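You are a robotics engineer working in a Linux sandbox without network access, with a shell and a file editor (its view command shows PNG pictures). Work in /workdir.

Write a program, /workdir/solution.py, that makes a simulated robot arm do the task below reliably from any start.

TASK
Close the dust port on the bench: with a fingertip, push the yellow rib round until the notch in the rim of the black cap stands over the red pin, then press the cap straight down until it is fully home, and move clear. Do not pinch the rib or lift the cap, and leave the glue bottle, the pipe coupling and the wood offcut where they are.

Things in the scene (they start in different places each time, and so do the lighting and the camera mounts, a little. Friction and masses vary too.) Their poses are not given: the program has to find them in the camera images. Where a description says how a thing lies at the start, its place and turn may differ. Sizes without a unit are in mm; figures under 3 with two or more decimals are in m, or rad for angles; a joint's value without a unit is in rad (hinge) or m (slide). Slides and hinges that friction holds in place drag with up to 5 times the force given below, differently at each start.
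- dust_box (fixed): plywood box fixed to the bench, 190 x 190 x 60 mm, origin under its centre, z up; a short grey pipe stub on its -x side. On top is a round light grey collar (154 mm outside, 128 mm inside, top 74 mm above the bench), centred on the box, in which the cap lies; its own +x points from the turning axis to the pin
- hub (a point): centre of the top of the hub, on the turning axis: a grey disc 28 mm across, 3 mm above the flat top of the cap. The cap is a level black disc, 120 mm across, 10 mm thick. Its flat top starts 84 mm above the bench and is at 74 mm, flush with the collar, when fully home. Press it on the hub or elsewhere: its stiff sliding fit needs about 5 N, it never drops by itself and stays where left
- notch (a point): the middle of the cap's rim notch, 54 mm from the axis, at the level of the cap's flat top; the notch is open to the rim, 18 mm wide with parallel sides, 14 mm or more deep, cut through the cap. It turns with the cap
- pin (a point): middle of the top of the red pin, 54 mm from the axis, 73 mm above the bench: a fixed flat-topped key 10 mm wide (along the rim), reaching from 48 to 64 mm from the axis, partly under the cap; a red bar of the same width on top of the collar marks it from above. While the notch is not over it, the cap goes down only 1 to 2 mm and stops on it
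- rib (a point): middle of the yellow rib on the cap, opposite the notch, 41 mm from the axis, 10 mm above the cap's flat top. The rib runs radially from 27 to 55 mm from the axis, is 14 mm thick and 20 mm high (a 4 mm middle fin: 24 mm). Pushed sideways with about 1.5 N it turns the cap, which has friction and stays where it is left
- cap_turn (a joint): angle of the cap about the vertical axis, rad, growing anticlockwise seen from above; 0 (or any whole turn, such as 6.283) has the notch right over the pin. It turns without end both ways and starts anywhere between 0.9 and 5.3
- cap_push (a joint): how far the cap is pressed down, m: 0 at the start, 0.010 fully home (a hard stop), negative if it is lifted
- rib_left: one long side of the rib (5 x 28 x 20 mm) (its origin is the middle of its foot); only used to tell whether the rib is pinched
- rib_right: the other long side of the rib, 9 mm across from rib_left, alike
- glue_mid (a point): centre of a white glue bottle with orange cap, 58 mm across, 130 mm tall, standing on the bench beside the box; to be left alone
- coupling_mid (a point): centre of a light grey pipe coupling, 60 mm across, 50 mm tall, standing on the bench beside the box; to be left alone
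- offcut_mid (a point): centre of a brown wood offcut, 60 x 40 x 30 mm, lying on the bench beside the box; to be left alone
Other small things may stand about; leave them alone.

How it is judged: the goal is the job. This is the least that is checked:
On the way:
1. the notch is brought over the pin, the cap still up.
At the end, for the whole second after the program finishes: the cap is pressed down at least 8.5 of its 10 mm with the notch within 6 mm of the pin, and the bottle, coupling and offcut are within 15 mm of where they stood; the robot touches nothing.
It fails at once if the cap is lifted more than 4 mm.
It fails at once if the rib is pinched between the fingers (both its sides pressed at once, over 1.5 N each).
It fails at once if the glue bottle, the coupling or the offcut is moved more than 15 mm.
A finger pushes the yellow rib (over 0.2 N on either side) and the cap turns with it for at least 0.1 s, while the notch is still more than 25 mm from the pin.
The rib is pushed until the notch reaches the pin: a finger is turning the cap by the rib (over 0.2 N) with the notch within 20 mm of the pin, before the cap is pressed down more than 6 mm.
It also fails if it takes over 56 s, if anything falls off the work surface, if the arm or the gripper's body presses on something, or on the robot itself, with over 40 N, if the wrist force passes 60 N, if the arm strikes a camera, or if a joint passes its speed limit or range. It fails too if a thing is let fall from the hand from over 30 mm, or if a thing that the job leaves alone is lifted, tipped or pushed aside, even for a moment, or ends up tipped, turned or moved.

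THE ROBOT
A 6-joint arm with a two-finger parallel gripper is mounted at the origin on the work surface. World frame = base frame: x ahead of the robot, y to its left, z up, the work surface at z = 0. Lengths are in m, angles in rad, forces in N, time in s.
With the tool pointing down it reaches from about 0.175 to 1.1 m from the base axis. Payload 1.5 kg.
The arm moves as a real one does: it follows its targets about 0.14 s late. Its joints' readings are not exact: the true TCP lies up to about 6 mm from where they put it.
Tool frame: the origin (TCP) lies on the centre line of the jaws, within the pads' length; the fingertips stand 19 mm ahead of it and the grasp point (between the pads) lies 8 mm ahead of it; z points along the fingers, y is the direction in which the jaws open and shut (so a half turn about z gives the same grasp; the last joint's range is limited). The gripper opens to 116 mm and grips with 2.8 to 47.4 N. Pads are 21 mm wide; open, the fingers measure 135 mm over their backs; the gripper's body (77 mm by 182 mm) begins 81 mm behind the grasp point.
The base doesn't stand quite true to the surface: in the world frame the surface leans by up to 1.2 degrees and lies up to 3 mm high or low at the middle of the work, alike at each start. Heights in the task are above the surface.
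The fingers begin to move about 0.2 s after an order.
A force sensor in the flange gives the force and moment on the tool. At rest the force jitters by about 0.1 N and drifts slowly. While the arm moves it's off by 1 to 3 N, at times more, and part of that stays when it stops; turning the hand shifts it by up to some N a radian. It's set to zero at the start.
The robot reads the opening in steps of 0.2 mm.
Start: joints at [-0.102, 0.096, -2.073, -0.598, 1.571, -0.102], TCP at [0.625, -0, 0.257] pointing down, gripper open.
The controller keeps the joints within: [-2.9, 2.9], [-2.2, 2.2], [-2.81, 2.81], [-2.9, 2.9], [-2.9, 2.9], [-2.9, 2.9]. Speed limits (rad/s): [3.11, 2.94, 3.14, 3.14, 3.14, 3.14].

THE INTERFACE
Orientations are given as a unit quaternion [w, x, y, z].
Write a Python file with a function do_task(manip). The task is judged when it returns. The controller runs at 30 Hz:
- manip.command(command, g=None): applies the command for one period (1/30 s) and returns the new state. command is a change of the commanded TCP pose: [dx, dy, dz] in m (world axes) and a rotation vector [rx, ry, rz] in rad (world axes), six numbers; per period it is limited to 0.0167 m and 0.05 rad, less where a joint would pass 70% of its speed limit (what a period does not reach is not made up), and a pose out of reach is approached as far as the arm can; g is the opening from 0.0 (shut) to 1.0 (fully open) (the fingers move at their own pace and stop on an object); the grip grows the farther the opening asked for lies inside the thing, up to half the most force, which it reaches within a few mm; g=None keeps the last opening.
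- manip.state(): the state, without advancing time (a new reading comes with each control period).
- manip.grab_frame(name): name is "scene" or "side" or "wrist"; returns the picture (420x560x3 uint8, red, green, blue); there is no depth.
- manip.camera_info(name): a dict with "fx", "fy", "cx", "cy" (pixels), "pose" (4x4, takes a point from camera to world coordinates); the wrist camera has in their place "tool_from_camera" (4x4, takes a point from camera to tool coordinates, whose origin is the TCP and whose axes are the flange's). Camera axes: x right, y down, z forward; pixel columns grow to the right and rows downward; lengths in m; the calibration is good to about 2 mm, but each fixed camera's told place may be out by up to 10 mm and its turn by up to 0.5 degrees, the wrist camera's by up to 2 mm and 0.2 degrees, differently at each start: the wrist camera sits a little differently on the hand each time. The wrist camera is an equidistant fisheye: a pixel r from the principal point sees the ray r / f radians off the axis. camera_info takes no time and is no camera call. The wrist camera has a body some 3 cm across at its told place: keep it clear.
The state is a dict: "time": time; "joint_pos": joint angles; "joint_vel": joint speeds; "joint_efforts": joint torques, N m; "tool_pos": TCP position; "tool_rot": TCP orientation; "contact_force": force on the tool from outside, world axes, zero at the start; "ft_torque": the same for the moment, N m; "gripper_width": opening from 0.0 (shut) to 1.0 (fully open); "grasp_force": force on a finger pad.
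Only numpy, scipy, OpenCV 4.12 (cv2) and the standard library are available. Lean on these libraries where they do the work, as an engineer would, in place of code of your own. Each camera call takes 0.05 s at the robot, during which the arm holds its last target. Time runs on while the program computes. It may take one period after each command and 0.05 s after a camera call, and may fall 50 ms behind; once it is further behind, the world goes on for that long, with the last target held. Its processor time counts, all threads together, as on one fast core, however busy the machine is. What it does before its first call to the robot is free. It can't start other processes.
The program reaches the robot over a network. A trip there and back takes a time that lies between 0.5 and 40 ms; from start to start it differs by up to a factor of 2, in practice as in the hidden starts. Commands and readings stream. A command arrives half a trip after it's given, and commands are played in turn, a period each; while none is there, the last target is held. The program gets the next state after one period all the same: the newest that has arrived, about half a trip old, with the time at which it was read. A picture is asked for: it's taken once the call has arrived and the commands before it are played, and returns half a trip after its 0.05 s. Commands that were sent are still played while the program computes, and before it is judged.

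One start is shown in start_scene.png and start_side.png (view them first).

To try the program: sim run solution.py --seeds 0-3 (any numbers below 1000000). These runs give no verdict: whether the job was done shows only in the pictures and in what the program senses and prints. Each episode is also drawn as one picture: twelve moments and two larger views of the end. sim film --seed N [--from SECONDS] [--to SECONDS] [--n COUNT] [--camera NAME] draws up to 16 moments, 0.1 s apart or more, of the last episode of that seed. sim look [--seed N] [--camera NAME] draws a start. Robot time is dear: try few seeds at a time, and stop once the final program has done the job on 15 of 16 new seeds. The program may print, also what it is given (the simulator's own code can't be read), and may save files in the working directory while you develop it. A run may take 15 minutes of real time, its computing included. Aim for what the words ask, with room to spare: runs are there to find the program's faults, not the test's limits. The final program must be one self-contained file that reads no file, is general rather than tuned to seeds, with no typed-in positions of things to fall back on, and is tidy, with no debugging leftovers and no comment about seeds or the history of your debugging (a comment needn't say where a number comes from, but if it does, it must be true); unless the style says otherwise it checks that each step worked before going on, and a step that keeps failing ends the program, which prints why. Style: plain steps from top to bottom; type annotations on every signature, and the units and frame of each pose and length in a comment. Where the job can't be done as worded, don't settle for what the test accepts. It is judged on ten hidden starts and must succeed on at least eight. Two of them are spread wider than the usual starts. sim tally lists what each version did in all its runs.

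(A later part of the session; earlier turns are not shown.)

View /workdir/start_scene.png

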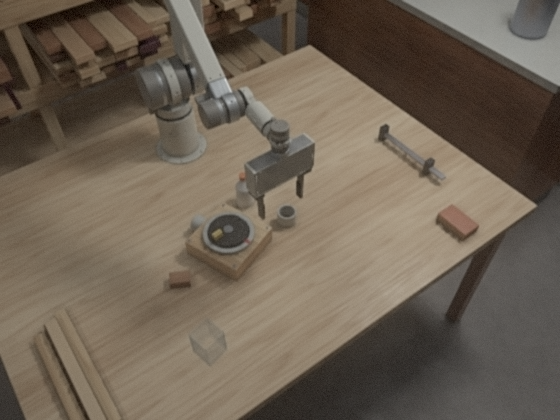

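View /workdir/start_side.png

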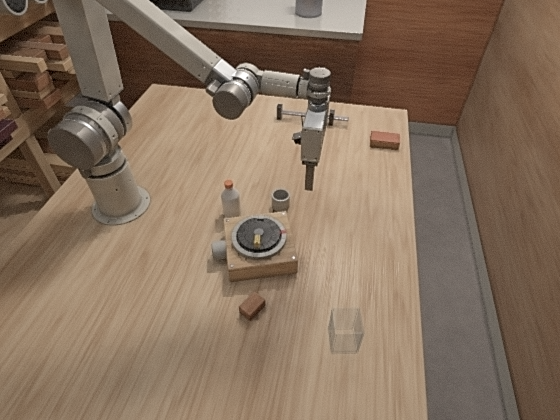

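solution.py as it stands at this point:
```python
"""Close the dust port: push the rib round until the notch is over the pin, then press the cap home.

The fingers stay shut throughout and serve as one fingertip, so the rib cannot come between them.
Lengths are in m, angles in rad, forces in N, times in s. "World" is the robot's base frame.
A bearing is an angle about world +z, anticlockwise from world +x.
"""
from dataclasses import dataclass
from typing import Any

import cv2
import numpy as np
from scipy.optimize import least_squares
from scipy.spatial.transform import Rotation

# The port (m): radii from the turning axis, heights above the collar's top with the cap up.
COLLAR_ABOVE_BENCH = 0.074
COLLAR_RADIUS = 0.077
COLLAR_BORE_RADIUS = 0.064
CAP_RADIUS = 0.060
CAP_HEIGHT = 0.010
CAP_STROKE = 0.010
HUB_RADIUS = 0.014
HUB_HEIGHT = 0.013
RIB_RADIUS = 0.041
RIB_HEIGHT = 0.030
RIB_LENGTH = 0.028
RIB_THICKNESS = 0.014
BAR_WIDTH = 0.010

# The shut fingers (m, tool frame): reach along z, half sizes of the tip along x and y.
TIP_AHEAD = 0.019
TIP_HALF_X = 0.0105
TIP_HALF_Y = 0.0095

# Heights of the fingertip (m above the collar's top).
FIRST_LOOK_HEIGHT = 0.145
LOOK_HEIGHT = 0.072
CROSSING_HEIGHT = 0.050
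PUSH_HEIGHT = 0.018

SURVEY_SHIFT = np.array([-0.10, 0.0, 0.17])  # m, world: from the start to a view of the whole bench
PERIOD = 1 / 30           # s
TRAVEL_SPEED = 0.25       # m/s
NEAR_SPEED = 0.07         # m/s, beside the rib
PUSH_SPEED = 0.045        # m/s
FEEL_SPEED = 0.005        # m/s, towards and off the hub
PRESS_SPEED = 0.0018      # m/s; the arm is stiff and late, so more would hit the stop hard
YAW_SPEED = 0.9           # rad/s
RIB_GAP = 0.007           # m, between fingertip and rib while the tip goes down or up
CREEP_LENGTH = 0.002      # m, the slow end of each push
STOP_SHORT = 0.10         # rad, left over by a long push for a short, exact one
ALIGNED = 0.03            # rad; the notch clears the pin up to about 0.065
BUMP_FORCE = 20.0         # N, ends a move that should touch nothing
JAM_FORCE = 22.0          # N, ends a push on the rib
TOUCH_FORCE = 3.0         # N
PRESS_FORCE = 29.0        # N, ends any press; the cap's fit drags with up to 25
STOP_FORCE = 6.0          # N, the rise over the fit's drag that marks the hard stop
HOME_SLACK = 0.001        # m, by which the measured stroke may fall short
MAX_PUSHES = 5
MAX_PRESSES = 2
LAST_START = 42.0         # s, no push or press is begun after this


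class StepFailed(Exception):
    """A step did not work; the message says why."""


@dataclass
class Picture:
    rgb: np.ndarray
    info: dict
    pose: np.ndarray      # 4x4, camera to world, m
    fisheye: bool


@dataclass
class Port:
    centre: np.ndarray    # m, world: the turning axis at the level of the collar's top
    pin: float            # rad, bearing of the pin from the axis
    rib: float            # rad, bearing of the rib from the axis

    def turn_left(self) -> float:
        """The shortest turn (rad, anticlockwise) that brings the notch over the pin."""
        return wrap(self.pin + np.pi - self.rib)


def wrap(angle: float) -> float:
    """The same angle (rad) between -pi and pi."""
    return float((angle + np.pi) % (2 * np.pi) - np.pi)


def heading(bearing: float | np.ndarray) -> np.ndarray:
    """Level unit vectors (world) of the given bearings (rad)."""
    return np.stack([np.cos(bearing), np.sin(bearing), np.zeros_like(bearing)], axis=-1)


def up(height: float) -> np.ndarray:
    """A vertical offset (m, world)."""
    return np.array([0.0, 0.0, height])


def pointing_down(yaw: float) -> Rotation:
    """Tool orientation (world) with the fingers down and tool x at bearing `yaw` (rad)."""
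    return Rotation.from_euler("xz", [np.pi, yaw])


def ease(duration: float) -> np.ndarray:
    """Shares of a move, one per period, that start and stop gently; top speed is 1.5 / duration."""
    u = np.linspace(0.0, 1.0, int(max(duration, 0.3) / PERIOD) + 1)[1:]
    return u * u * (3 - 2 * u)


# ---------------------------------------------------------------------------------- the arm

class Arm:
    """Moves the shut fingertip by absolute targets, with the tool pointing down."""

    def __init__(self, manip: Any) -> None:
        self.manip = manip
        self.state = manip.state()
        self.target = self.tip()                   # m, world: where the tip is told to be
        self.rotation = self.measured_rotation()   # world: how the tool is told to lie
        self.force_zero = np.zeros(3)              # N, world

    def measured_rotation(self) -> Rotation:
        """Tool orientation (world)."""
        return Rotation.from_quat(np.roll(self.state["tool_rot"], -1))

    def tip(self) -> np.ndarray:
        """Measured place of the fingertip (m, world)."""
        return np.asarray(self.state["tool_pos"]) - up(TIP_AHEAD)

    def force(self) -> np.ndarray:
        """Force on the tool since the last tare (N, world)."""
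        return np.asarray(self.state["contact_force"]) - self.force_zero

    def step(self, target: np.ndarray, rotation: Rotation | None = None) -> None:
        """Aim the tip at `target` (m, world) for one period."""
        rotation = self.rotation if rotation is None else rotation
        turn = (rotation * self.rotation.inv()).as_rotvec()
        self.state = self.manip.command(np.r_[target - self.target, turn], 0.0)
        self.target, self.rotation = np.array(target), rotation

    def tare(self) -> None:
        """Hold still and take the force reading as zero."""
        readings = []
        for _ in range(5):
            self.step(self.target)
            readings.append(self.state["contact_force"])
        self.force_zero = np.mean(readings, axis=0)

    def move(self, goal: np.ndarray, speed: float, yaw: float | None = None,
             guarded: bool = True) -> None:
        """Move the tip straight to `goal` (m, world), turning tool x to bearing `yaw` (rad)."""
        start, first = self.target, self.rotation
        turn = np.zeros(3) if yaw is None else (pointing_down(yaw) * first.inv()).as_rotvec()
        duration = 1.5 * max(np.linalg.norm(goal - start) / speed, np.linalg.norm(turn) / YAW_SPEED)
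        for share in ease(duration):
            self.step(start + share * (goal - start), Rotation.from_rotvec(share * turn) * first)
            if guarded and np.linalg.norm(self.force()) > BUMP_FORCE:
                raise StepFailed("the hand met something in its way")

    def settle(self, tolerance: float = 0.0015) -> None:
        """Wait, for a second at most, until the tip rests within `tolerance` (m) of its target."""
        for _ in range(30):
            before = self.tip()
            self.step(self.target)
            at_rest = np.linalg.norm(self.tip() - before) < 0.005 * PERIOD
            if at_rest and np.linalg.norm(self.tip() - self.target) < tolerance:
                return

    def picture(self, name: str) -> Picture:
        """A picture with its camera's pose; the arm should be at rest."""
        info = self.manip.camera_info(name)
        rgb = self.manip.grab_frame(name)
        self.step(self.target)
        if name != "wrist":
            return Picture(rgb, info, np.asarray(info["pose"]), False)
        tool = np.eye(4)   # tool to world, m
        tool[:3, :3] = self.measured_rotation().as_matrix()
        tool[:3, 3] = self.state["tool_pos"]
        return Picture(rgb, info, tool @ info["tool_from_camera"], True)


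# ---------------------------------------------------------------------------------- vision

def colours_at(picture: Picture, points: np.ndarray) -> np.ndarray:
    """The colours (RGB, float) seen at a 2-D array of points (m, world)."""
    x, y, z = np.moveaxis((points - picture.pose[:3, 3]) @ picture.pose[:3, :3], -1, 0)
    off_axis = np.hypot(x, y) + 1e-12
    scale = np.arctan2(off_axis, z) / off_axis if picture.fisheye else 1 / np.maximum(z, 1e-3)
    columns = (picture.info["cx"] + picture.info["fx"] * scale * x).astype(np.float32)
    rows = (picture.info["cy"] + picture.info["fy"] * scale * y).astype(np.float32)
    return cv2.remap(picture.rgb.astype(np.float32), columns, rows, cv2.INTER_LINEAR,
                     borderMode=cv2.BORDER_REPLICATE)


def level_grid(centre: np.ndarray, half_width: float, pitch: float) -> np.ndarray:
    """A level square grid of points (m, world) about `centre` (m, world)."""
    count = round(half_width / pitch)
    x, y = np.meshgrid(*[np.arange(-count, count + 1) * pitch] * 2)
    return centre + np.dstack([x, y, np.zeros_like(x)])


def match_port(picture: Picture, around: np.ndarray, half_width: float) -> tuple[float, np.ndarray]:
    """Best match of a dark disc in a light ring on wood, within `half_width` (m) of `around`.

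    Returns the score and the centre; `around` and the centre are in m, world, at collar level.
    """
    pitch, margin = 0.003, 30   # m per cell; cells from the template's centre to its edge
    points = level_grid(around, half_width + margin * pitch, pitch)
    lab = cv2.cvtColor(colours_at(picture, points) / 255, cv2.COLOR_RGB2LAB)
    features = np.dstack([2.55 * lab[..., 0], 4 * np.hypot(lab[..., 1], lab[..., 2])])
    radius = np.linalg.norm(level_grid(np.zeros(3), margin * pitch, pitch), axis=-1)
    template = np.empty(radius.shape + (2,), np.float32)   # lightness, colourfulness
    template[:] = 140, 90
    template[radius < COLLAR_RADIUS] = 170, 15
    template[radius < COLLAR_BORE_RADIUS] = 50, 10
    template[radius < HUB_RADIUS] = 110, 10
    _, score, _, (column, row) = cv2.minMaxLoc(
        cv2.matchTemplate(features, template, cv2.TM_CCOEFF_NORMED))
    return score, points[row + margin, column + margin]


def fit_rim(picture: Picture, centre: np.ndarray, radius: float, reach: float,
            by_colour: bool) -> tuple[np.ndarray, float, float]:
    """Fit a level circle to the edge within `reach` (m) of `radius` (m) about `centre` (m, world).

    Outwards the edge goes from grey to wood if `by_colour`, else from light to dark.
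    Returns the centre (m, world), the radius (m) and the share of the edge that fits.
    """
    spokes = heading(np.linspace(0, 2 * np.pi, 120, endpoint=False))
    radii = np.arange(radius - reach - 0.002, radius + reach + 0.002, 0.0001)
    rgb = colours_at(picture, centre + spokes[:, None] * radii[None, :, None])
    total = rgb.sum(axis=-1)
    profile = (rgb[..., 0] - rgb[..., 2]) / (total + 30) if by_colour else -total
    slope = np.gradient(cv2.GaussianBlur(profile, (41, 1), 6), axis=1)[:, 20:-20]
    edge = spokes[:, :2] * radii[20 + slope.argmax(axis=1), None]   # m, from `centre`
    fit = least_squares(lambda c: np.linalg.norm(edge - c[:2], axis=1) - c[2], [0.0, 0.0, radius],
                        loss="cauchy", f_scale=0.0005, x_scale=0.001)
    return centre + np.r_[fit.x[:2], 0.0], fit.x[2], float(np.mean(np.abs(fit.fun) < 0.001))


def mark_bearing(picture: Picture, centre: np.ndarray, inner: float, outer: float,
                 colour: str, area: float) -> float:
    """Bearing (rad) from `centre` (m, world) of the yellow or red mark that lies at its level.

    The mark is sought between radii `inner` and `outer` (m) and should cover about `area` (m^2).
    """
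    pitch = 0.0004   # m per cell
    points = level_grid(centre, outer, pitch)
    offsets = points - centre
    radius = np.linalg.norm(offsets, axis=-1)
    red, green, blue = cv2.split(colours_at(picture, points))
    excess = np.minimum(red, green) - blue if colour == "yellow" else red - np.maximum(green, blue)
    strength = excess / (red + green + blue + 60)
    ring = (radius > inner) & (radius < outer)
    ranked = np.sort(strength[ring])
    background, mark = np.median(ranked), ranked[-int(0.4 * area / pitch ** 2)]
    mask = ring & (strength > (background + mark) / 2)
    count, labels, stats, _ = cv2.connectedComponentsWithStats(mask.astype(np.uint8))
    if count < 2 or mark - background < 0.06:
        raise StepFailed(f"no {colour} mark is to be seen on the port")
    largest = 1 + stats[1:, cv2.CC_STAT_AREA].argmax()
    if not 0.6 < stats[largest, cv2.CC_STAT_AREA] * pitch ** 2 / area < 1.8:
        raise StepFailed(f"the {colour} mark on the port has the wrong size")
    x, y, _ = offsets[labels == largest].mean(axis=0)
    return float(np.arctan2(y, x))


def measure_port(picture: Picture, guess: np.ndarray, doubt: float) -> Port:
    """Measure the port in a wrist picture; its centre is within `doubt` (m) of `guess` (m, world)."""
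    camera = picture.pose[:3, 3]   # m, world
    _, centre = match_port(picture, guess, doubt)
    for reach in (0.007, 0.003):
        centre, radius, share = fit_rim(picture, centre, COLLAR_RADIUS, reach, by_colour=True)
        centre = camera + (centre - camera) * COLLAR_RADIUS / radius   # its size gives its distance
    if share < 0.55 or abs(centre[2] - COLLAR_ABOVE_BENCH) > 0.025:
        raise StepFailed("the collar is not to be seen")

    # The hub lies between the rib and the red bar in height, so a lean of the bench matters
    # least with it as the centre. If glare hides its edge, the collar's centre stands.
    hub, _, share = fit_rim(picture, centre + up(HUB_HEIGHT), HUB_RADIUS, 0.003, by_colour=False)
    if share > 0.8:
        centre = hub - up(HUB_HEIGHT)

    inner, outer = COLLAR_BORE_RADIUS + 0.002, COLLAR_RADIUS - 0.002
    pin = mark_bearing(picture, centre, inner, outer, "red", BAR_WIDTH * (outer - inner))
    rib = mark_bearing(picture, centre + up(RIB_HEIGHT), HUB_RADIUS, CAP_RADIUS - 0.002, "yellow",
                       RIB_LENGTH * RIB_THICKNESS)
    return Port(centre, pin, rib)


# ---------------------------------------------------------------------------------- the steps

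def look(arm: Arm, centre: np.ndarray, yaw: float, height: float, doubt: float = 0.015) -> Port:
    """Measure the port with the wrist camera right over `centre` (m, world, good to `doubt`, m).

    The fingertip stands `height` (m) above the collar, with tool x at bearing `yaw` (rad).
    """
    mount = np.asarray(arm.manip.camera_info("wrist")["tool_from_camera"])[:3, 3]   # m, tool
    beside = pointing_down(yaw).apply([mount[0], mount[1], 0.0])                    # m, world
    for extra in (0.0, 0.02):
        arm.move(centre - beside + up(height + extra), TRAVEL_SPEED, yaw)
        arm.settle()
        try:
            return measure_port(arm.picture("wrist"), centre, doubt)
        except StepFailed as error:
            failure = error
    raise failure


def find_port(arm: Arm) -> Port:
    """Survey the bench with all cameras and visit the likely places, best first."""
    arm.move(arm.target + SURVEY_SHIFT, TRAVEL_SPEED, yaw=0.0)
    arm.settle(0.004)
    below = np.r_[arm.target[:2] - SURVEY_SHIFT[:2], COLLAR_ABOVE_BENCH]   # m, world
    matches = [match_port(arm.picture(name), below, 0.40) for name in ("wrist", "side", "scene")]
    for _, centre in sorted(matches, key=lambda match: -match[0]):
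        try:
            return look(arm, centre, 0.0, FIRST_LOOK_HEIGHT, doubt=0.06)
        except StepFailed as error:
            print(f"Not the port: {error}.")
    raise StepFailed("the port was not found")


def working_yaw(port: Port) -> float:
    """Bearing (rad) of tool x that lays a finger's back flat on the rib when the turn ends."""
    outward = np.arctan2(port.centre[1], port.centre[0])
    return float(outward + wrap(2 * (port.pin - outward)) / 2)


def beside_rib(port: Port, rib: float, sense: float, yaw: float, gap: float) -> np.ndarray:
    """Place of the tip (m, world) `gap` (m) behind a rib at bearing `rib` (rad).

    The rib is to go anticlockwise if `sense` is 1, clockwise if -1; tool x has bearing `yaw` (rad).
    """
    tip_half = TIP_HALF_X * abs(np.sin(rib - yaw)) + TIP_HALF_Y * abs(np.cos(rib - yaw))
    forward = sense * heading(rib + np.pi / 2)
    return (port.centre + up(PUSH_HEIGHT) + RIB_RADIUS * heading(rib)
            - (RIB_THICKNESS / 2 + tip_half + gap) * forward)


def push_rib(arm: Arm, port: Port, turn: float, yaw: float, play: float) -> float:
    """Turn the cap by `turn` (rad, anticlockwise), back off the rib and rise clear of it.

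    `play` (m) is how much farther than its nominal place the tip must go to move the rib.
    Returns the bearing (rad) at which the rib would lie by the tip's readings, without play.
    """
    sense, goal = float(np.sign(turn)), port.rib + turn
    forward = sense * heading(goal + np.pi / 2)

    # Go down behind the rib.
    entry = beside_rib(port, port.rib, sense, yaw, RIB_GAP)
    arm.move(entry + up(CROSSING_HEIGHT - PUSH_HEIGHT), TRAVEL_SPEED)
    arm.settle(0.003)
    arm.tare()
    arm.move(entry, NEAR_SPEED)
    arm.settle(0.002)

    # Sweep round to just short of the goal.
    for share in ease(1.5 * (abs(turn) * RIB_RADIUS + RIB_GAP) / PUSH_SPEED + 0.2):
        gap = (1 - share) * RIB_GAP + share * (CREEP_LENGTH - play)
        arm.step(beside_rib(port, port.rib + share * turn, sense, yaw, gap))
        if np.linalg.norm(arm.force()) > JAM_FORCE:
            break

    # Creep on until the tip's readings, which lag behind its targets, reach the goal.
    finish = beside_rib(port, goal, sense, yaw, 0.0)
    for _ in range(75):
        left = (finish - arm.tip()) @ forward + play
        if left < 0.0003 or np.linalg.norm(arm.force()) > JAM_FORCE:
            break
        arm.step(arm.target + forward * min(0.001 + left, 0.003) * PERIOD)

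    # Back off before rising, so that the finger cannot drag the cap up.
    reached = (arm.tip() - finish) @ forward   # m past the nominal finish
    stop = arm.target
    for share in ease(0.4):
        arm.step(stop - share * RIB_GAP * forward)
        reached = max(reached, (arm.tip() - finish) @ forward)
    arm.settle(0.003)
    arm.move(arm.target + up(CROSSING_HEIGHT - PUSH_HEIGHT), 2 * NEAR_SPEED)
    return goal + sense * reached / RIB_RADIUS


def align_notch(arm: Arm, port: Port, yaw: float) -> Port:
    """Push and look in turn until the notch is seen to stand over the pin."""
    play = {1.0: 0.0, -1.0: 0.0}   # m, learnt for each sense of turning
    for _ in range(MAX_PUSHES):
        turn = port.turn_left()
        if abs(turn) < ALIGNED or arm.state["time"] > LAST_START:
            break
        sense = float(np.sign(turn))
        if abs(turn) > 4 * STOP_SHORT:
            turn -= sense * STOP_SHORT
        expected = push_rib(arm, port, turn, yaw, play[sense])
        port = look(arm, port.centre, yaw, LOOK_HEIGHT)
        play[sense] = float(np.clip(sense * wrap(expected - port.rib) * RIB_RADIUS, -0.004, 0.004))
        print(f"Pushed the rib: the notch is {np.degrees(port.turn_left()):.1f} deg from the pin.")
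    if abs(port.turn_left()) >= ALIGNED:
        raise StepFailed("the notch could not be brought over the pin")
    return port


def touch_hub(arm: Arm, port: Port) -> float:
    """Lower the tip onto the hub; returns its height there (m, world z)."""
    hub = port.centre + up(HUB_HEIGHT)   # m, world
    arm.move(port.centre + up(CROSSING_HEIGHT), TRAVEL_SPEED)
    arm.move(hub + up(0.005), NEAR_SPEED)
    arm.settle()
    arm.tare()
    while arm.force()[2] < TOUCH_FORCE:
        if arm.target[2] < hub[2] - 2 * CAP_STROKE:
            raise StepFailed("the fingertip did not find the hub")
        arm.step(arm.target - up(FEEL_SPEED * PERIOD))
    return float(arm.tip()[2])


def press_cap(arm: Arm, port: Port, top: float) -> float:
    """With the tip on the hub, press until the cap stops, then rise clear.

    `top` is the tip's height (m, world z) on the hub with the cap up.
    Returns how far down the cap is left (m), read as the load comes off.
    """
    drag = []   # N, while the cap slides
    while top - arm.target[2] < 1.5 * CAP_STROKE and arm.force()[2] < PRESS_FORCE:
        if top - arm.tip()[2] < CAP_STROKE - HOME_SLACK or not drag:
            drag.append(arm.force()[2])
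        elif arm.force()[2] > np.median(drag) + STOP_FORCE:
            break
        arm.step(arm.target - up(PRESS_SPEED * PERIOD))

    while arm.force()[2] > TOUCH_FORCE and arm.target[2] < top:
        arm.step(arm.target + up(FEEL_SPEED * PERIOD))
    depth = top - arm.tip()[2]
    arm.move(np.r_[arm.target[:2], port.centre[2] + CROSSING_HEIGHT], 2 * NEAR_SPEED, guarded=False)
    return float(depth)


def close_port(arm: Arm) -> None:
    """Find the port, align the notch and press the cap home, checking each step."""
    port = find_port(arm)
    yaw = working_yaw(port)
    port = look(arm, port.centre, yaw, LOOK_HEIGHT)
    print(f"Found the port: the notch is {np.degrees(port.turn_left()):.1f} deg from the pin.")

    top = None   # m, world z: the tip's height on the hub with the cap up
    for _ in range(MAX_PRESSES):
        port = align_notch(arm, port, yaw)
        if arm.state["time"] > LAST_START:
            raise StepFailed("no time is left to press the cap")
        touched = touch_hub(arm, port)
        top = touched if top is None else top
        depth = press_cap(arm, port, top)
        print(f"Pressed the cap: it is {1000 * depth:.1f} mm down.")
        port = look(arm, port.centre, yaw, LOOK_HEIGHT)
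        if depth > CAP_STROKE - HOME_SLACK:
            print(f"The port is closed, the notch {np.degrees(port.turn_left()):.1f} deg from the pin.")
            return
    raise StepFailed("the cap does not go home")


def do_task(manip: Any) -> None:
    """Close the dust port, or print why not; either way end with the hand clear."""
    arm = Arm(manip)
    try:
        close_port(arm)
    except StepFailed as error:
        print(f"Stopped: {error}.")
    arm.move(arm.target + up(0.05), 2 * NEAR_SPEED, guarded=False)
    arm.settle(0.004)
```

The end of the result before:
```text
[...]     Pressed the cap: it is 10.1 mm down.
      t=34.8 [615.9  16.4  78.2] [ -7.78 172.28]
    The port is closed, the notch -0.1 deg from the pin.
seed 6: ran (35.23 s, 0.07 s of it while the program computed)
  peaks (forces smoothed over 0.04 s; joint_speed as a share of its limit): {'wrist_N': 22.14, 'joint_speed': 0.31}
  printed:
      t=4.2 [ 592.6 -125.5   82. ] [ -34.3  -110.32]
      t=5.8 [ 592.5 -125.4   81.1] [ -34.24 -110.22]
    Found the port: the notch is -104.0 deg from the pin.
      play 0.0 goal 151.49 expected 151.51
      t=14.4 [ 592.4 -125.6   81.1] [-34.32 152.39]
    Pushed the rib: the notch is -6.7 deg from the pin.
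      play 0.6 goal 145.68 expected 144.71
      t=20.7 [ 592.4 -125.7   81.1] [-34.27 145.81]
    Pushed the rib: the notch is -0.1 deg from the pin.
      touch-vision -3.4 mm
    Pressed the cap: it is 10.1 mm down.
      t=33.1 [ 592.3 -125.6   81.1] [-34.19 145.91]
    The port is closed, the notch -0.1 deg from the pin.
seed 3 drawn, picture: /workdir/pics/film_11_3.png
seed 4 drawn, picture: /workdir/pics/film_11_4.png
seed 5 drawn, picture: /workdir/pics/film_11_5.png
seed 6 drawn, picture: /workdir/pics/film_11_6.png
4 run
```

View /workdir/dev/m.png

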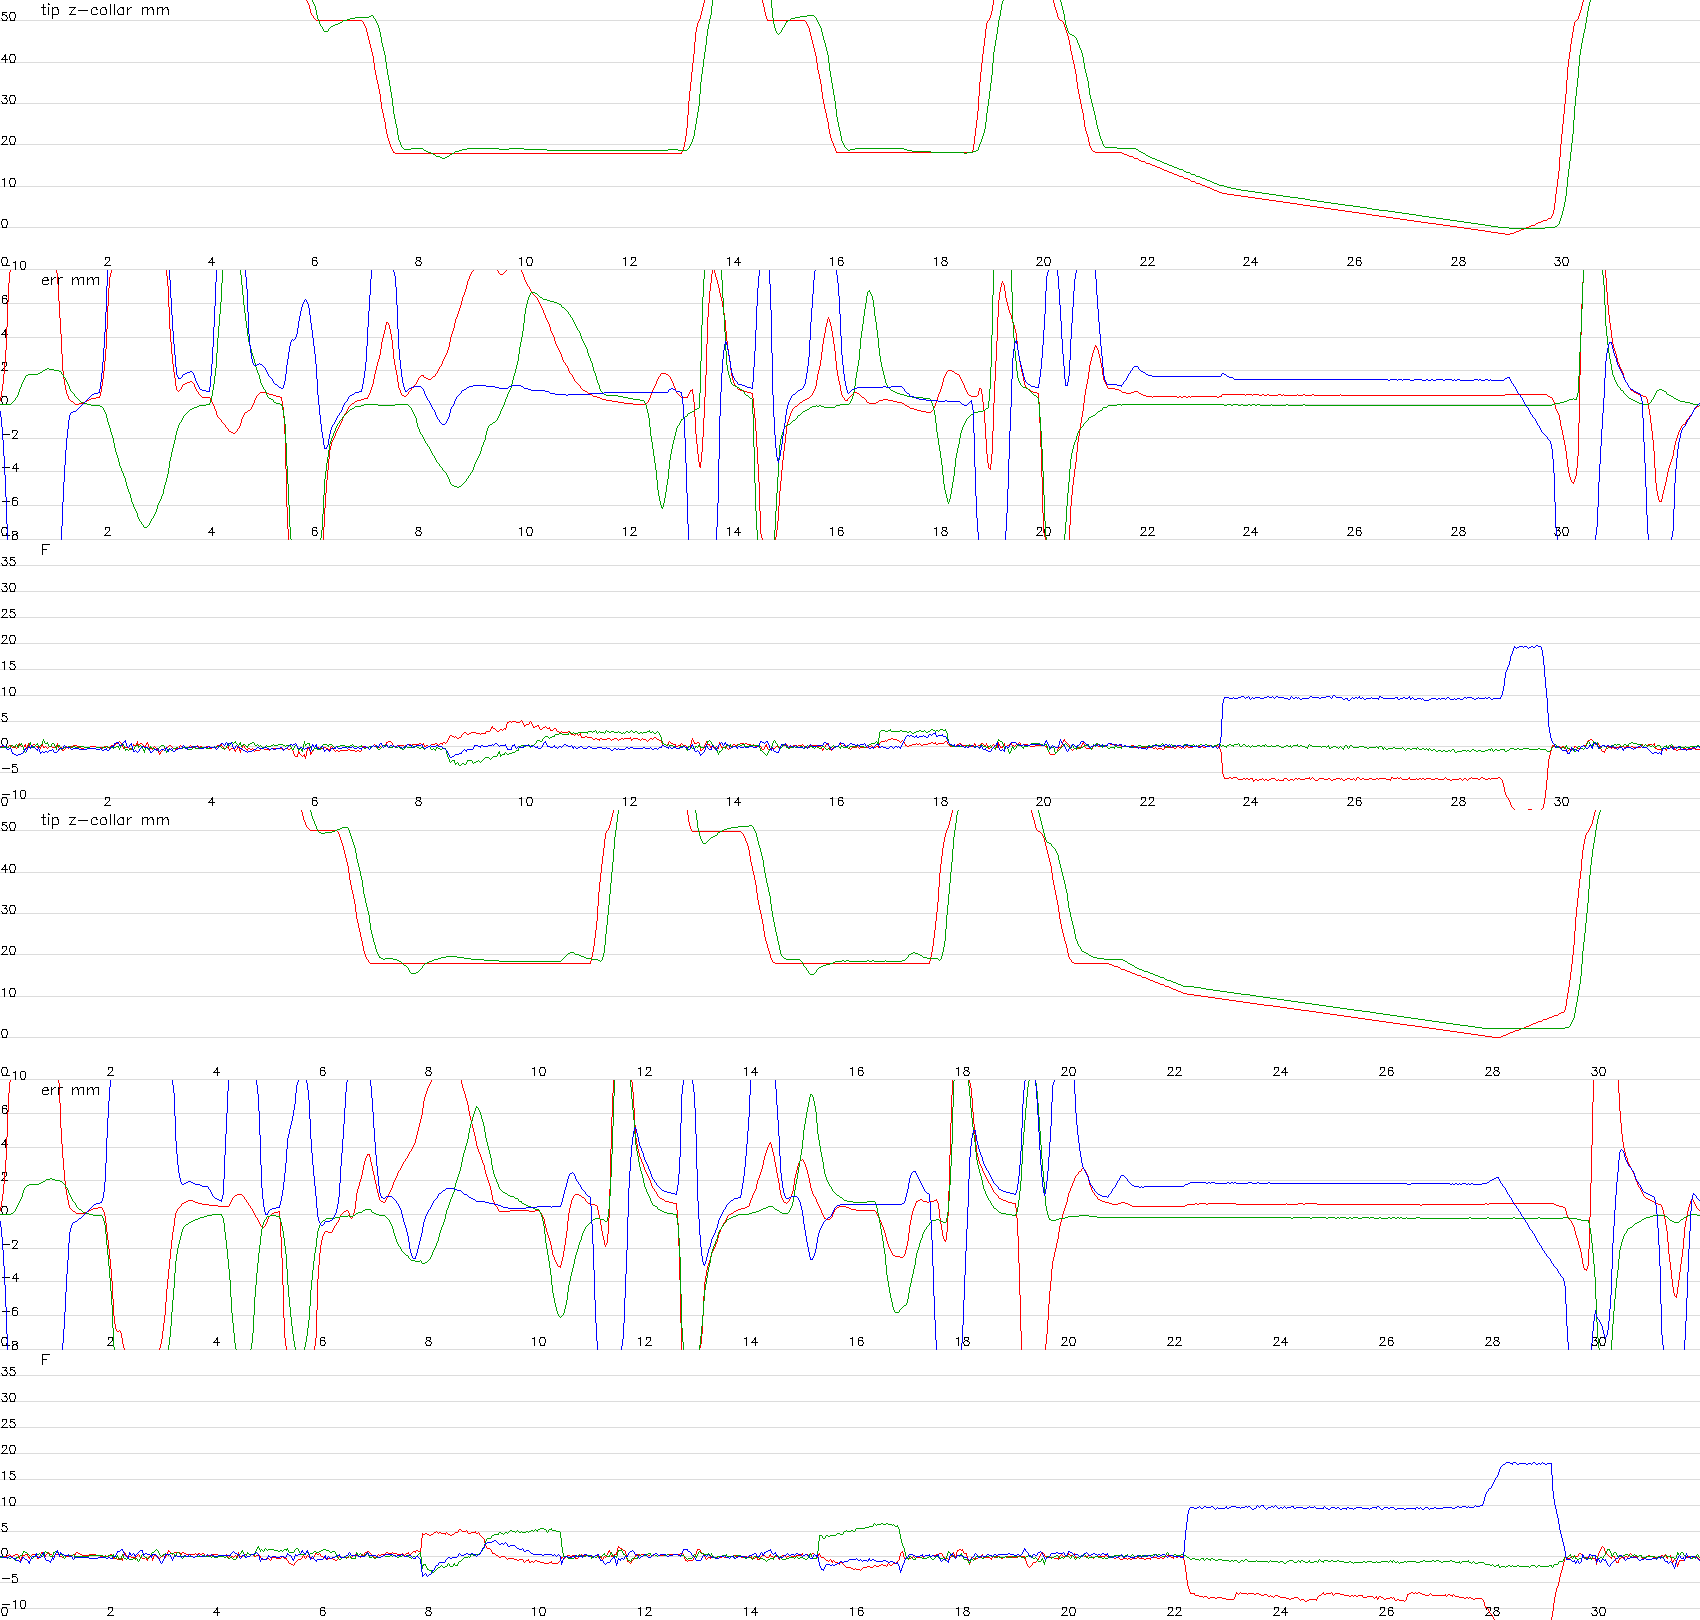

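```bash
cd /workdir; sim film --seed 5 --from 6 --to 35 --n 16 --camera wrist
```

View /workdir/pics/film_11_5.png

```text
picture: /workdir/pics/part_0_5.png
```

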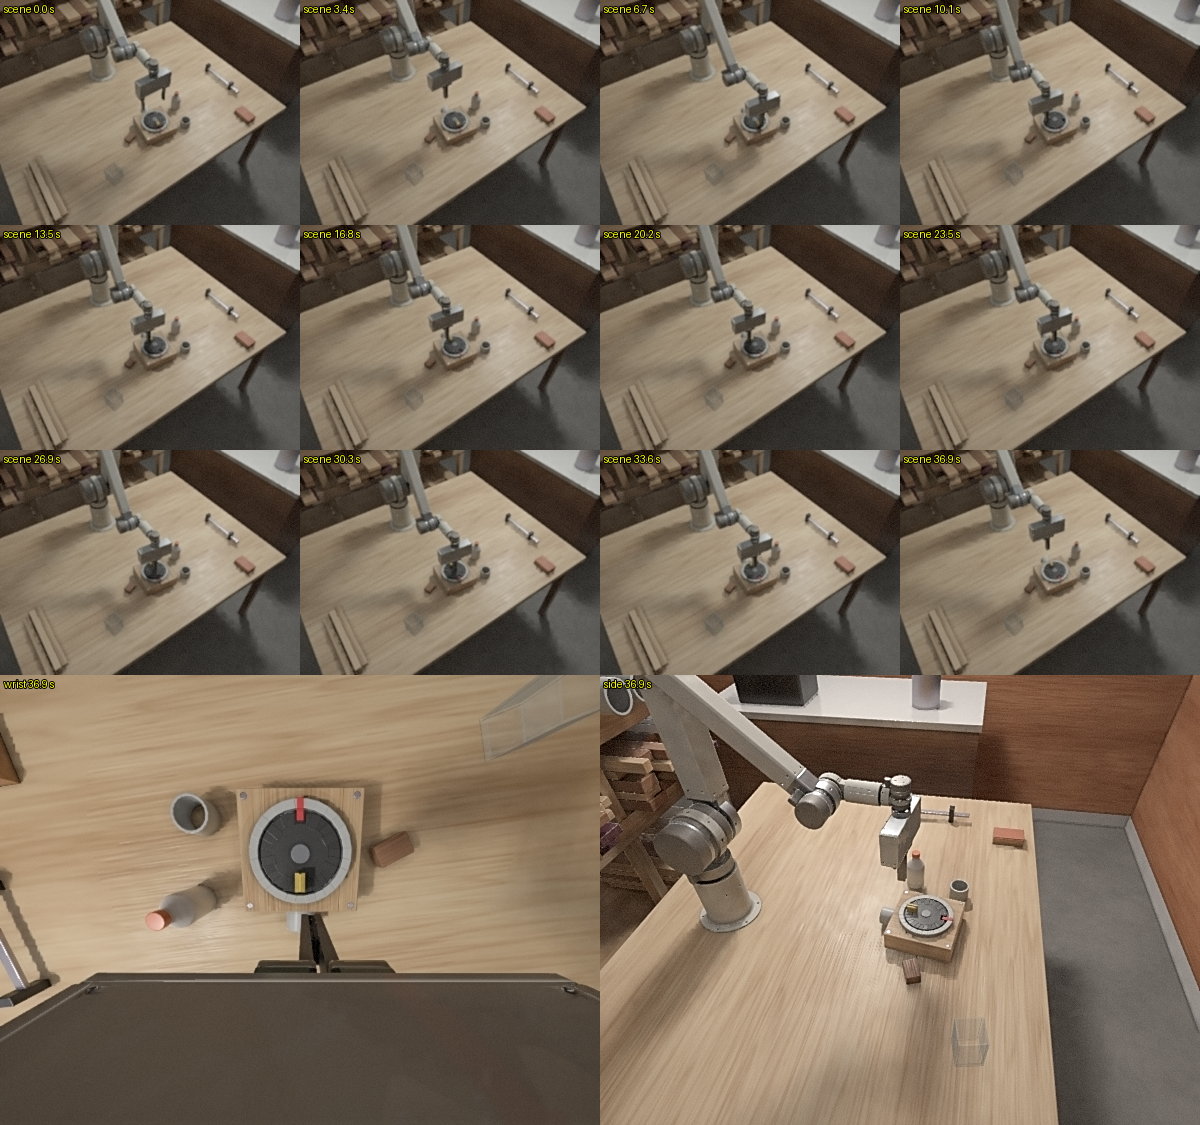

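```bash
cd /workdir; python3 - <<'E'
s=open('solution.py').read()
def rep(a,b):
    global s
    assert s.count(a)==1,a
    s=s.replace(a,b)
rep("LAST_START = 42.0 ","LAST_START = 41.0 ")
rep('''    sense, goal = float(np.sign(turn)), port.rib + turn
    forward = sense * heading(goal + np.pi / 2)
''','''    sense = float(np.sign(turn))
''')
rep('''    # Sweep round to just short of the goal.
''','''    # Sweep round to just short of the goal; a jam ends the push where it is.
''')
rep('''        gap = (1 - share) * RIB_GAP + share * (CREEP_LENGTH - play)
        arm.step(beside_rib(port, port.rib + share * turn, sense, yaw, gap))
''','''        goal = port.rib + share * turn
        gap = (1 - share) * RIB_GAP + share * (CREEP_LENGTH - play)
        arm.step(beside_rib(port, goal, sense, yaw, gap))
''')
rep('''    finish = beside_rib(port, goal, sense, yaw, 0.0)
''','''    finish = beside_rib(port, goal, sense, yaw, 0.0)   # m, world
    forward = sense * heading(goal + np.pi / 2)
''')
rep("    entry = beside_rib(port, port.rib, sense, yaw, RIB_GAP)\n","    entry = beside_rib(port, port.rib, sense, yaw, RIB_GAP)   # m, world\n")
rep("    stop = arm.target\n","    stop = arm.target                          # m, world\n")
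rep("        left = (finish - arm.tip()) @ forward + play\n","        left = (finish - arm.tip()) @ forward + play   # m\n")
rep('''        try:
            return look(arm, centre, 0.0''','''        if np.linalg.norm(centre[:2]) < BASE_CLEARANCE:
            continue
        try:
            return look(arm, centre, 0.0''')
rep("PERIOD = 1 / 30 ","BASE_CLEARANCE = 0.27     # m from the base axis; nearer places cannot be looked at from above\nPERIOD = 1 / 30 ")
rep("PRESS_SPEED = 0.0018      # m/s; the arm is stiff and late, so more would hit the stop hard","PRESS_SPEED = 0.0018      # m/s; the arm is stiff and lags, so more would hit the stop hard")
rep("from the start to a view of the whole bench","from the start to a wide view of the bench")
open('solution.py','w').write(s)
E
cat > dev/stress.py <<'E'
import sys,glob,pickle; sys.path.insert(0,'/workdir')
from solution import *
rng=np.random.default_rng(0); E=[];fail=0
for f in glob.glob('dev/log_*')+glob.glob('dev/old/*'):
    for rgb,info,pose,g,d in pickle.load(open(f,'rb'))['pics']:
        ref=measure_port(Picture(rgb,info,pose,True),g,d)
        for k in range(8):
            yy,xx=np.mgrid[:420,:560]; c=rng.uniform([180,40],[380,240])
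            glare=rng.uniform(0,90)*np.exp(-((xx-c[0])**2+(yy-c[1])**2)/2/60**2)
            gain=rng.uniform(.45,1.3); im=rgb*gain*rng.uniform(.88,1.12,3)+gain*glare[...,None]+rng.normal(0,4,rgb.shape)
            try: q=measure_port(Picture(np.clip(im,0,255).astype(np.uint8),info,pose,True),g+np.r_[rng.uniform(-.008,.008,2),0],d)
            except StepFailed as e: fail+=1; print(e,round(gain,2)); continue
            E.append(np.r_[(q.centre-ref.centre)*1e3,np.degrees(wrap(q.turn_left()-ref.turn_left()))])
E=np.abs(E); print(len(E),fail,E.mean(0).round(2),E.max(0).round(2))
E
python3 dev/stress.py
```

```text
the collar is not to be seen 0.45
the collar is not to be seen 0.6
238 2 [0.01 0.01 0.26 0.12] [0.05 0.05 2.57 0.55]
```

```bash
cd /workdir; sed -i 's/2 \* np.pi, 120, endpoint/2 * np.pi, 360, endpoint/; s/cv2.GaussianBlur(profile, (41, 1), 6)/cv2.GaussianBlur(profile, (41, 9), sigmaX=6, sigmaY=2)/' solution.py; python3 dev/stress.py && sim run solution.py --seeds 100-105
```

```text
240 0 [0.01 0.01 0.14 0.12] [0.05 0.04 2.35 0.57]
seed 100: ran (34.96 s, 0.07 s of it while the program computed)
  peaks (forces smoothed over 0.04 s; joint_speed as a share of its limit): {'wrist_N': 21.59, 'joint_speed': 0.3}
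  printed:
    Found the port: the notch is -178.1 deg from the pin.
    Pushed the rib: the notch is -6.3 deg from the pin.
    Pushed the rib: the notch is 0.0 deg from the pin.
    Pressed the cap: it is 10.0 mm down.
    The port is closed, the notch 0.1 deg from the pin.
seed 101: ran (34.34 s, 0.08 s of it while the program computed)
  peaks (forces smoothed over 0.04 s; joint_speed as a share of its limit): {'wrist_N': 22.04, 'joint_speed': 0.29}
  printed:
    Found the port: the notch is -141.5 deg from the pin.
    Pushed the rib: the notch is -6.2 deg from the pin.
    Pushed the rib: the notch is -0.3 deg from the pin.
    Pressed the cap: it is 10.1 mm down.
    The port is closed, the notch -0.4 deg from the pin.
seed 102: ran (34.58 s, 0.07 s of it while the program computed)
  peaks (forces smoothed over 0.04 s; joint_speed as a share of its limit): {'wrist_N': 22.52, 'joint_speed': 0.32}
  printed:
    Found the port: the notch is 159.1 deg from the pin.
    Pushed the rib: the notch is 6.9 deg from the pin.
    Pushed the rib: the notch is -0.5 deg from the pin.
    Pressed the cap: it is 10.1 mm down.
    The port is closed, the notch -0.3 deg from the pin.
seed 103: ran (31.43 s, 0.08 s of it while the program computed)
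  peaks (forces smoothed over 0.04 s; joint_speed as a share of its limit): {'wrist_N': 22.14, 'joint_speed': 0.27}
  printed:
    Found the port: the notch is 76.1 deg from the pin.
    Pushed the rib: the notch is 4.9 deg from the pin.
    Pushed the rib: the notch is -1.3 deg from the pin.
    Pressed the cap: it is 10.1 mm down.
    The port is closed, the notch -1.1 deg from the pin.
seed 104: ran (33.7 s, 0.07 s of it while the program computed)
  peaks (forces smoothed over 0.04 s; joint_speed as a share of its limit): {'wrist_N': 17.8, 'joint_speed': 0.31}
  printed:
    Found the port: the notch is -118.7 deg from the pin.
    Pushed the rib: the notch is -5.5 deg from the pin.
    Pushed the rib: the notch is -0.1 deg from the pin.
    Pressed the cap: it is 10.0 mm down.
    The port is closed, the notch -0.1 deg from the pin.
seed 105: ran (36.34 s, 0.07 s of it while the program computed)
  peaks (forces smoothed over 0.04 s; joint_speed as a share of its limit): {'wrist_N': 21.24, 'joint_speed': 0.3}
  printed:
    Found the port: the notch is -176.0 deg from the pin.
    Pushed the rib: the notch is -9.0 deg from the pin.
    Pushed the rib: the notch is -0.4 deg from the pin.
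    Pressed the cap: it is 10.0 mm down.
    The port is closed, the notch -0.3 deg from the pin.
seed 100 drawn, picture: /workdir/pics/film_17_100.png
seed 101 drawn, picture: /workdir/pics/film_17_101.png
seed 102 drawn, picture: /workdir/pics/film_17_102.png
seed 103 drawn, picture: /workdir/pics/film_17_103.png
seed 104 drawn, picture: /workdir/pics/film_17_104.png
seed 105 drawn, picture: /workdir/pics/film_17_105.png
6 run
```

```bash
cd /workdir; sim run solution.py --seeds 106-115 | grep -v drawn; python3 -c "
import cv2,numpy as np,glob
f=[glob.glob(f'pics/film_*_{s}.png')[0] for s in range(100,116)]
I=[cv2.imread(x) for x in f]
c=[cv2.resize(i[735:975,150:450],None,fx=1.4,fy=1.4,interpolation=cv2.INTER_CUBIC) for i in I]
cv2.imwrite('dev/m.png',np.vstack([np.hstack(c[k:k+4]) for k in range(0,16,4)]))
c=[cv2.resize(np.vstack([i[60:185,70:230],i[510:635,970:1130]]),None,fx=1.5,fy=1.5,interpolation=cv2.INTER_CUBIC) for i in I]
cv2.imwrite('dev/m2.png',np.vstack([np.hstack(c[k:k+8]) for k in range(0,16,8)]))"; sim tally
```

View /workdir/dev/m.png

View /workdir/dev/m2.png

```text
seed 106: ran (34.78 s, 0.08 s of it while the program computed)
  peaks (forces smoothed over 0.04 s; joint_speed as a share of its limit): {'wrist_N': 18.63, 'joint_speed': 0.29}
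  printed:
    Found the port: the notch is -152.3 deg from the pin.
    Pushed the rib: the notch is -5.8 deg from the pin.
    Pushed the rib: the notch is -0.3 deg from the pin.
    Pressed the cap: it is 10.0 mm down.
    The port is closed, the notch 0.0 deg from the pin.
seed 107: ran (34.37 s, 0.07 s of it while the program computed)
  peaks (forces smoothed over 0.04 s; joint_speed as a share of its limit): {'wrist_N': 21.24, 'joint_speed': 0.32}
  printed:
    Found the port: the notch is -131.3 deg from the pin.
    Pushed the rib: the notch is -7.4 deg from the pin.
    Pushed the rib: the notch is -0.0 deg from the pin.
    Pressed the cap: it is 10.0 mm down.
    The port is closed, the notch 0.2 deg from the pin.
seed 108: ran (35.62 s, 0.07 s of it while the program computed)
  peaks (forces smoothed over 0.04 s; joint_speed as a share of its limit): {'wrist_N': 21.92, 'joint_speed': 0.18}
  printed:
    Found the port: the notch is 129.3 deg from the pin.
    Pushed the rib: the notch is 6.5 deg from the pin.
    Pushed the rib: the notch is -0.1 deg from the pin.
    Pressed the cap: it is 10.0 mm down.
    The port is closed, the notch 0.1 deg from the pin.
seed 109: ran (32.86 s, 0.07 s of it while the program computed)
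  peaks (forces smoothed over 0.04 s; joint_speed as a share of its limit): {'wrist_N': 22.24, 'joint_speed': 0.28}
  printed:
    Found the port: the notch is -85.6 deg from the pin.
    Pushed the rib: the notch is -8.4 deg from the pin.
    Pushed the rib: the notch is -0.4 deg from the pin.
    Pressed the cap: it is 10.0 mm down.
    The port is closed, the notch -0.2 deg from the pin.
seed 110: ran (35.05 s, 0.07 s of it while the program computed)
  peaks (forces smoothed over 0.04 s; joint_speed as a share of its limit): {'wrist_N': 21.76, 'joint_speed': 0.27}
  printed:
    Found the port: the notch is 128.5 deg from the pin.
    Pushed the rib: the notch is 6.2 deg from the pin.
    Pushed the rib: the notch is 0.3 deg from the pin.
    Pressed the cap: it is 10.0 mm down.
    The port is closed, the notch 0.1 deg from the pin.
seed 111: ran (35.38 s, 0.07 s of it while the program computed)
  peaks (forces smoothed over 0.04 s; joint_speed as a share of its limit): {'wrist_N': 21.73, 'joint_speed': 0.3}
  printed:
    Found the port: the notch is 154.8 deg from the pin.
    Pushed the rib: the notch is 5.4 deg from the pin.
    Pushed the rib: the notch is -0.3 deg from the pin.
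    Pressed the cap: it is 10.0 mm down.
    The port is closed, the notch -0.2 deg from the pin.
seed 112: ran (33.02 s, 0.07 s of it while the program computed)
  peaks (forces smoothed over 0.04 s; joint_speed as a share of its limit): {'wrist_N': 22.06, 'joint_speed': 0.34}
  printed:
    Found the port: the notch is 59.9 deg from the pin.
    Pushed the rib: the notch is 5.3 deg from the pin.
    Pushed the rib: the notch is -0.5 deg from the pin.
    Pressed the cap: it is 10.1 mm down.
    The port is closed, the notch -0.6 deg from the pin.
seed 113: ran (31.95 s, 0.07 s of it while the program computed)
  peaks (forces smoothed over 0.04 s; joint_speed as a share of its limit): {'wrist_N': 21.97, 'joint_speed': 0.3}
  printed:
    Found the port: the notch is 107.3 deg from the pin.
    Pushed the rib: the notch is 5.3 deg from the pin.
    Pushed the rib: the notch is -0.2 deg from the pin.
    Pressed the cap: it is 10.0 mm down.
    The port is closed, the notch -0.3 deg from the pin.
seed 114: ran (30.86 s, 0.07 s of it while the program computed)
  peaks (forces smoothed over 0.04 s; joint_speed as a share of its limit): {'wrist_N': 22.16, 'joint_speed': 0.24}
  printed:
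    Found the port: the notch is 69.7 deg from the pin.
    Pushed the rib: the notch is 5.6 deg from the pin.
    Pushed the rib: the notch is -0.4 deg from the pin.
    Pressed the cap: it is 10.1 mm down.
    The port is closed, the notch -0.4 deg from the pin.
seed 115: ran (31.97 s, 0.06 s of it while the program computed)
  peaks (forces smoothed over 0.04 s; joint_speed as a share of its limit): {'wrist_N': 21.6, 'joint_speed': 0.31}
  printed:
    Found the port: the notch is 93.4 deg from the pin.
    Pushed the rib: the notch is 6.8 deg from the pin.
    Pushed the rib: the notch is 0.0 deg from the pin.
    Pressed the cap: it is 10.1 mm down.
    The port is closed, the notch 0.2 deg from the pin.
10 run
version 1, dev/probe0.py: 1 runs, on seeds 0; peak wrist force 0 N, highest fall 0 mm, largest shift of a thing to be left alone 0 mm
version 2, dev/probe1.py: 4 runs, on seeds 0-2,5; peak wrist force 1 N, highest fall 0 mm, largest shift of a thing to be left alone 0 mm
version 3, dev/logged.py: 2 runs, on seeds 0-1; peak wrist force 60 N, highest fall 0 mm, largest shift of a thing to be left alone 0 mm
version 4, dev/logged.py: 4 runs, on seeds 3-6; peak wrist force 23 N, highest fall 0 mm, largest shift of a thing to be left alone 0 mm
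version 5, solution.py as it stands: 16 runs, on seeds 100-115; peak wrist force 22 N, highest fall 0 mm, largest shift of a thing to be left alone 0 mm
```

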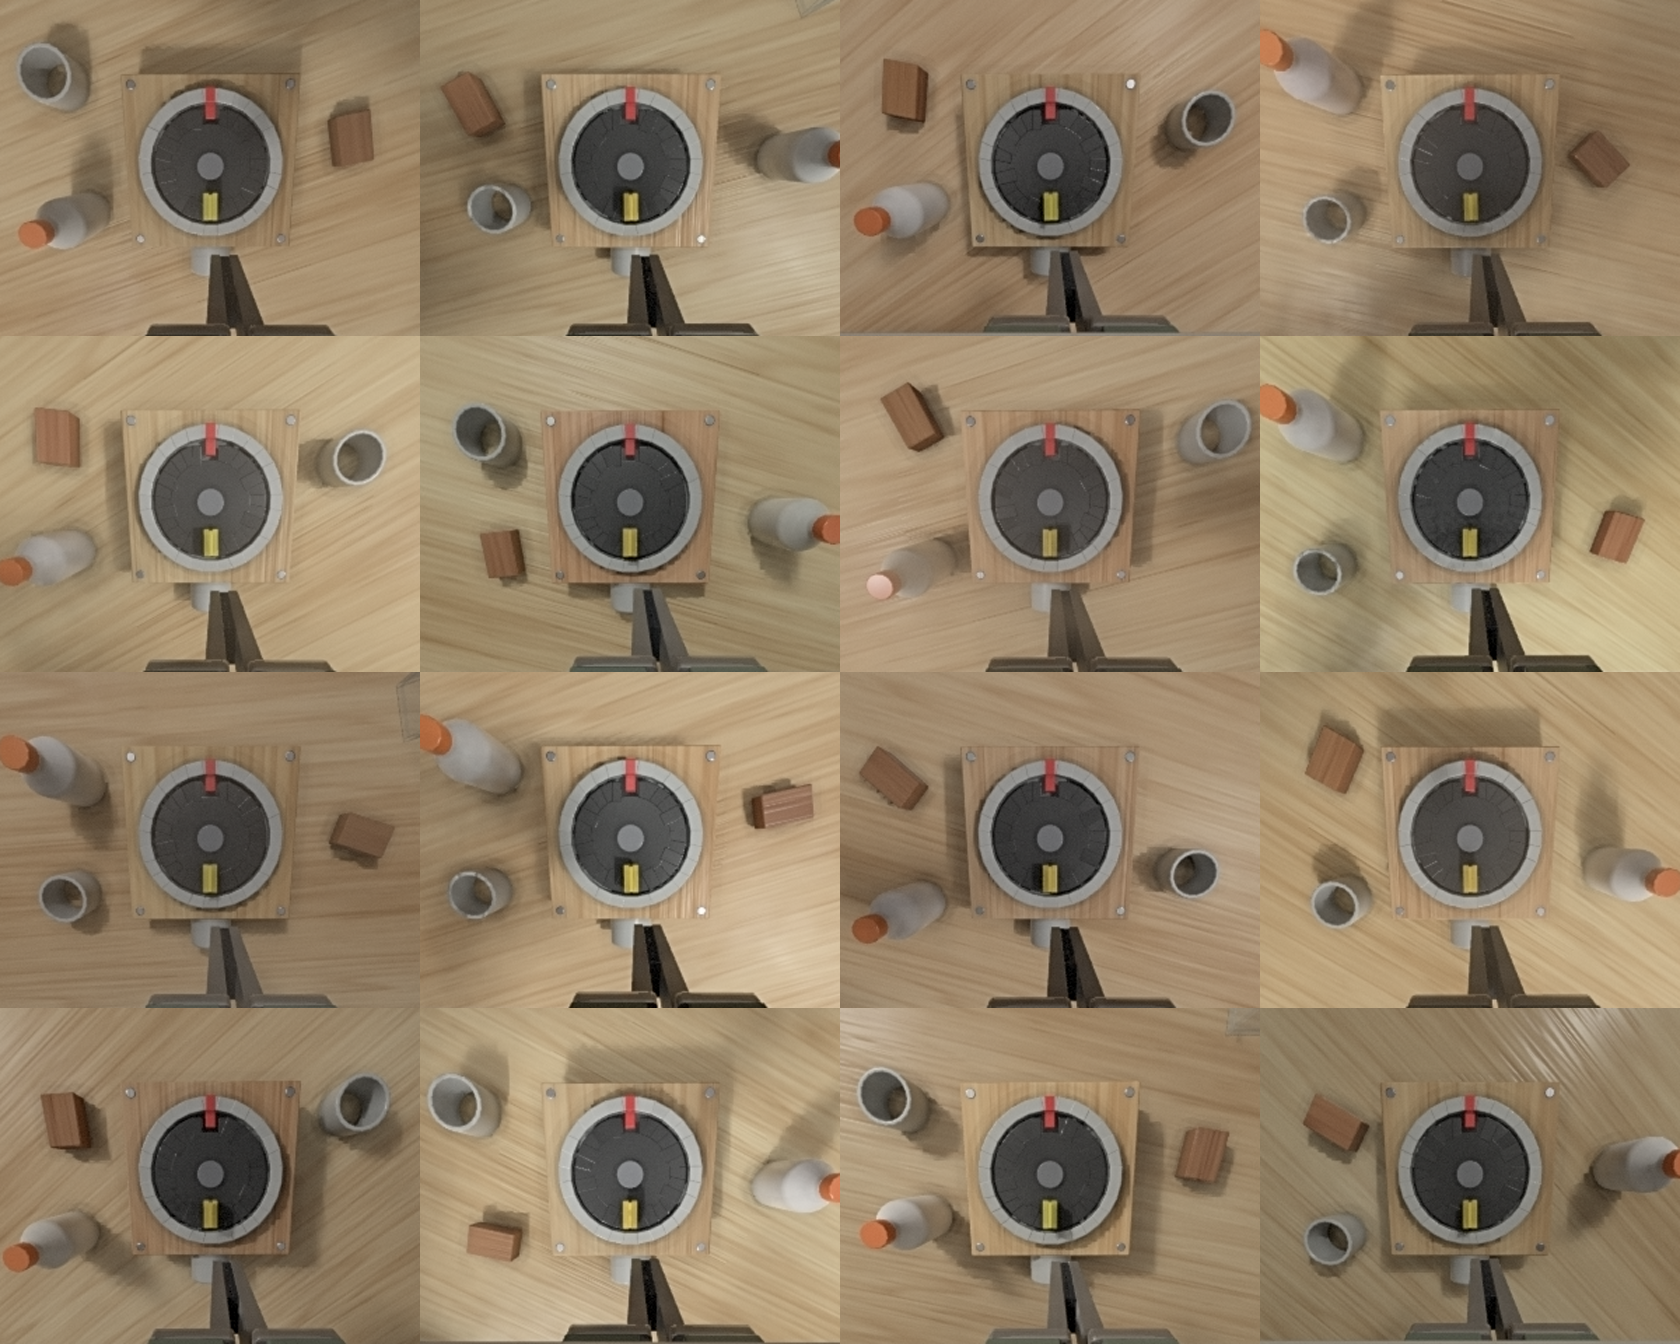

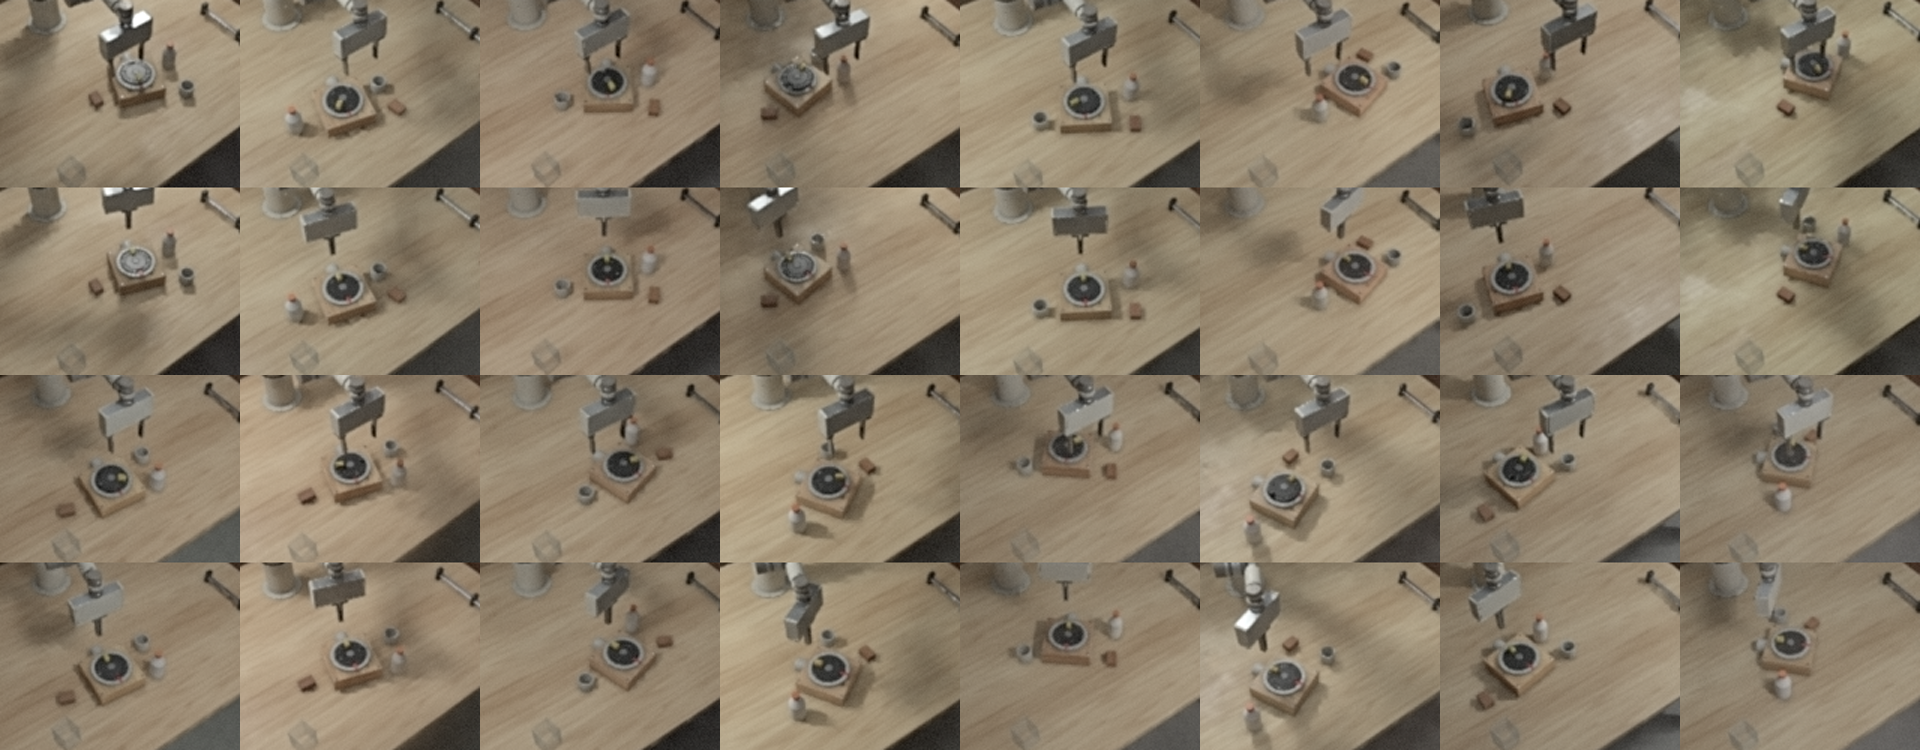

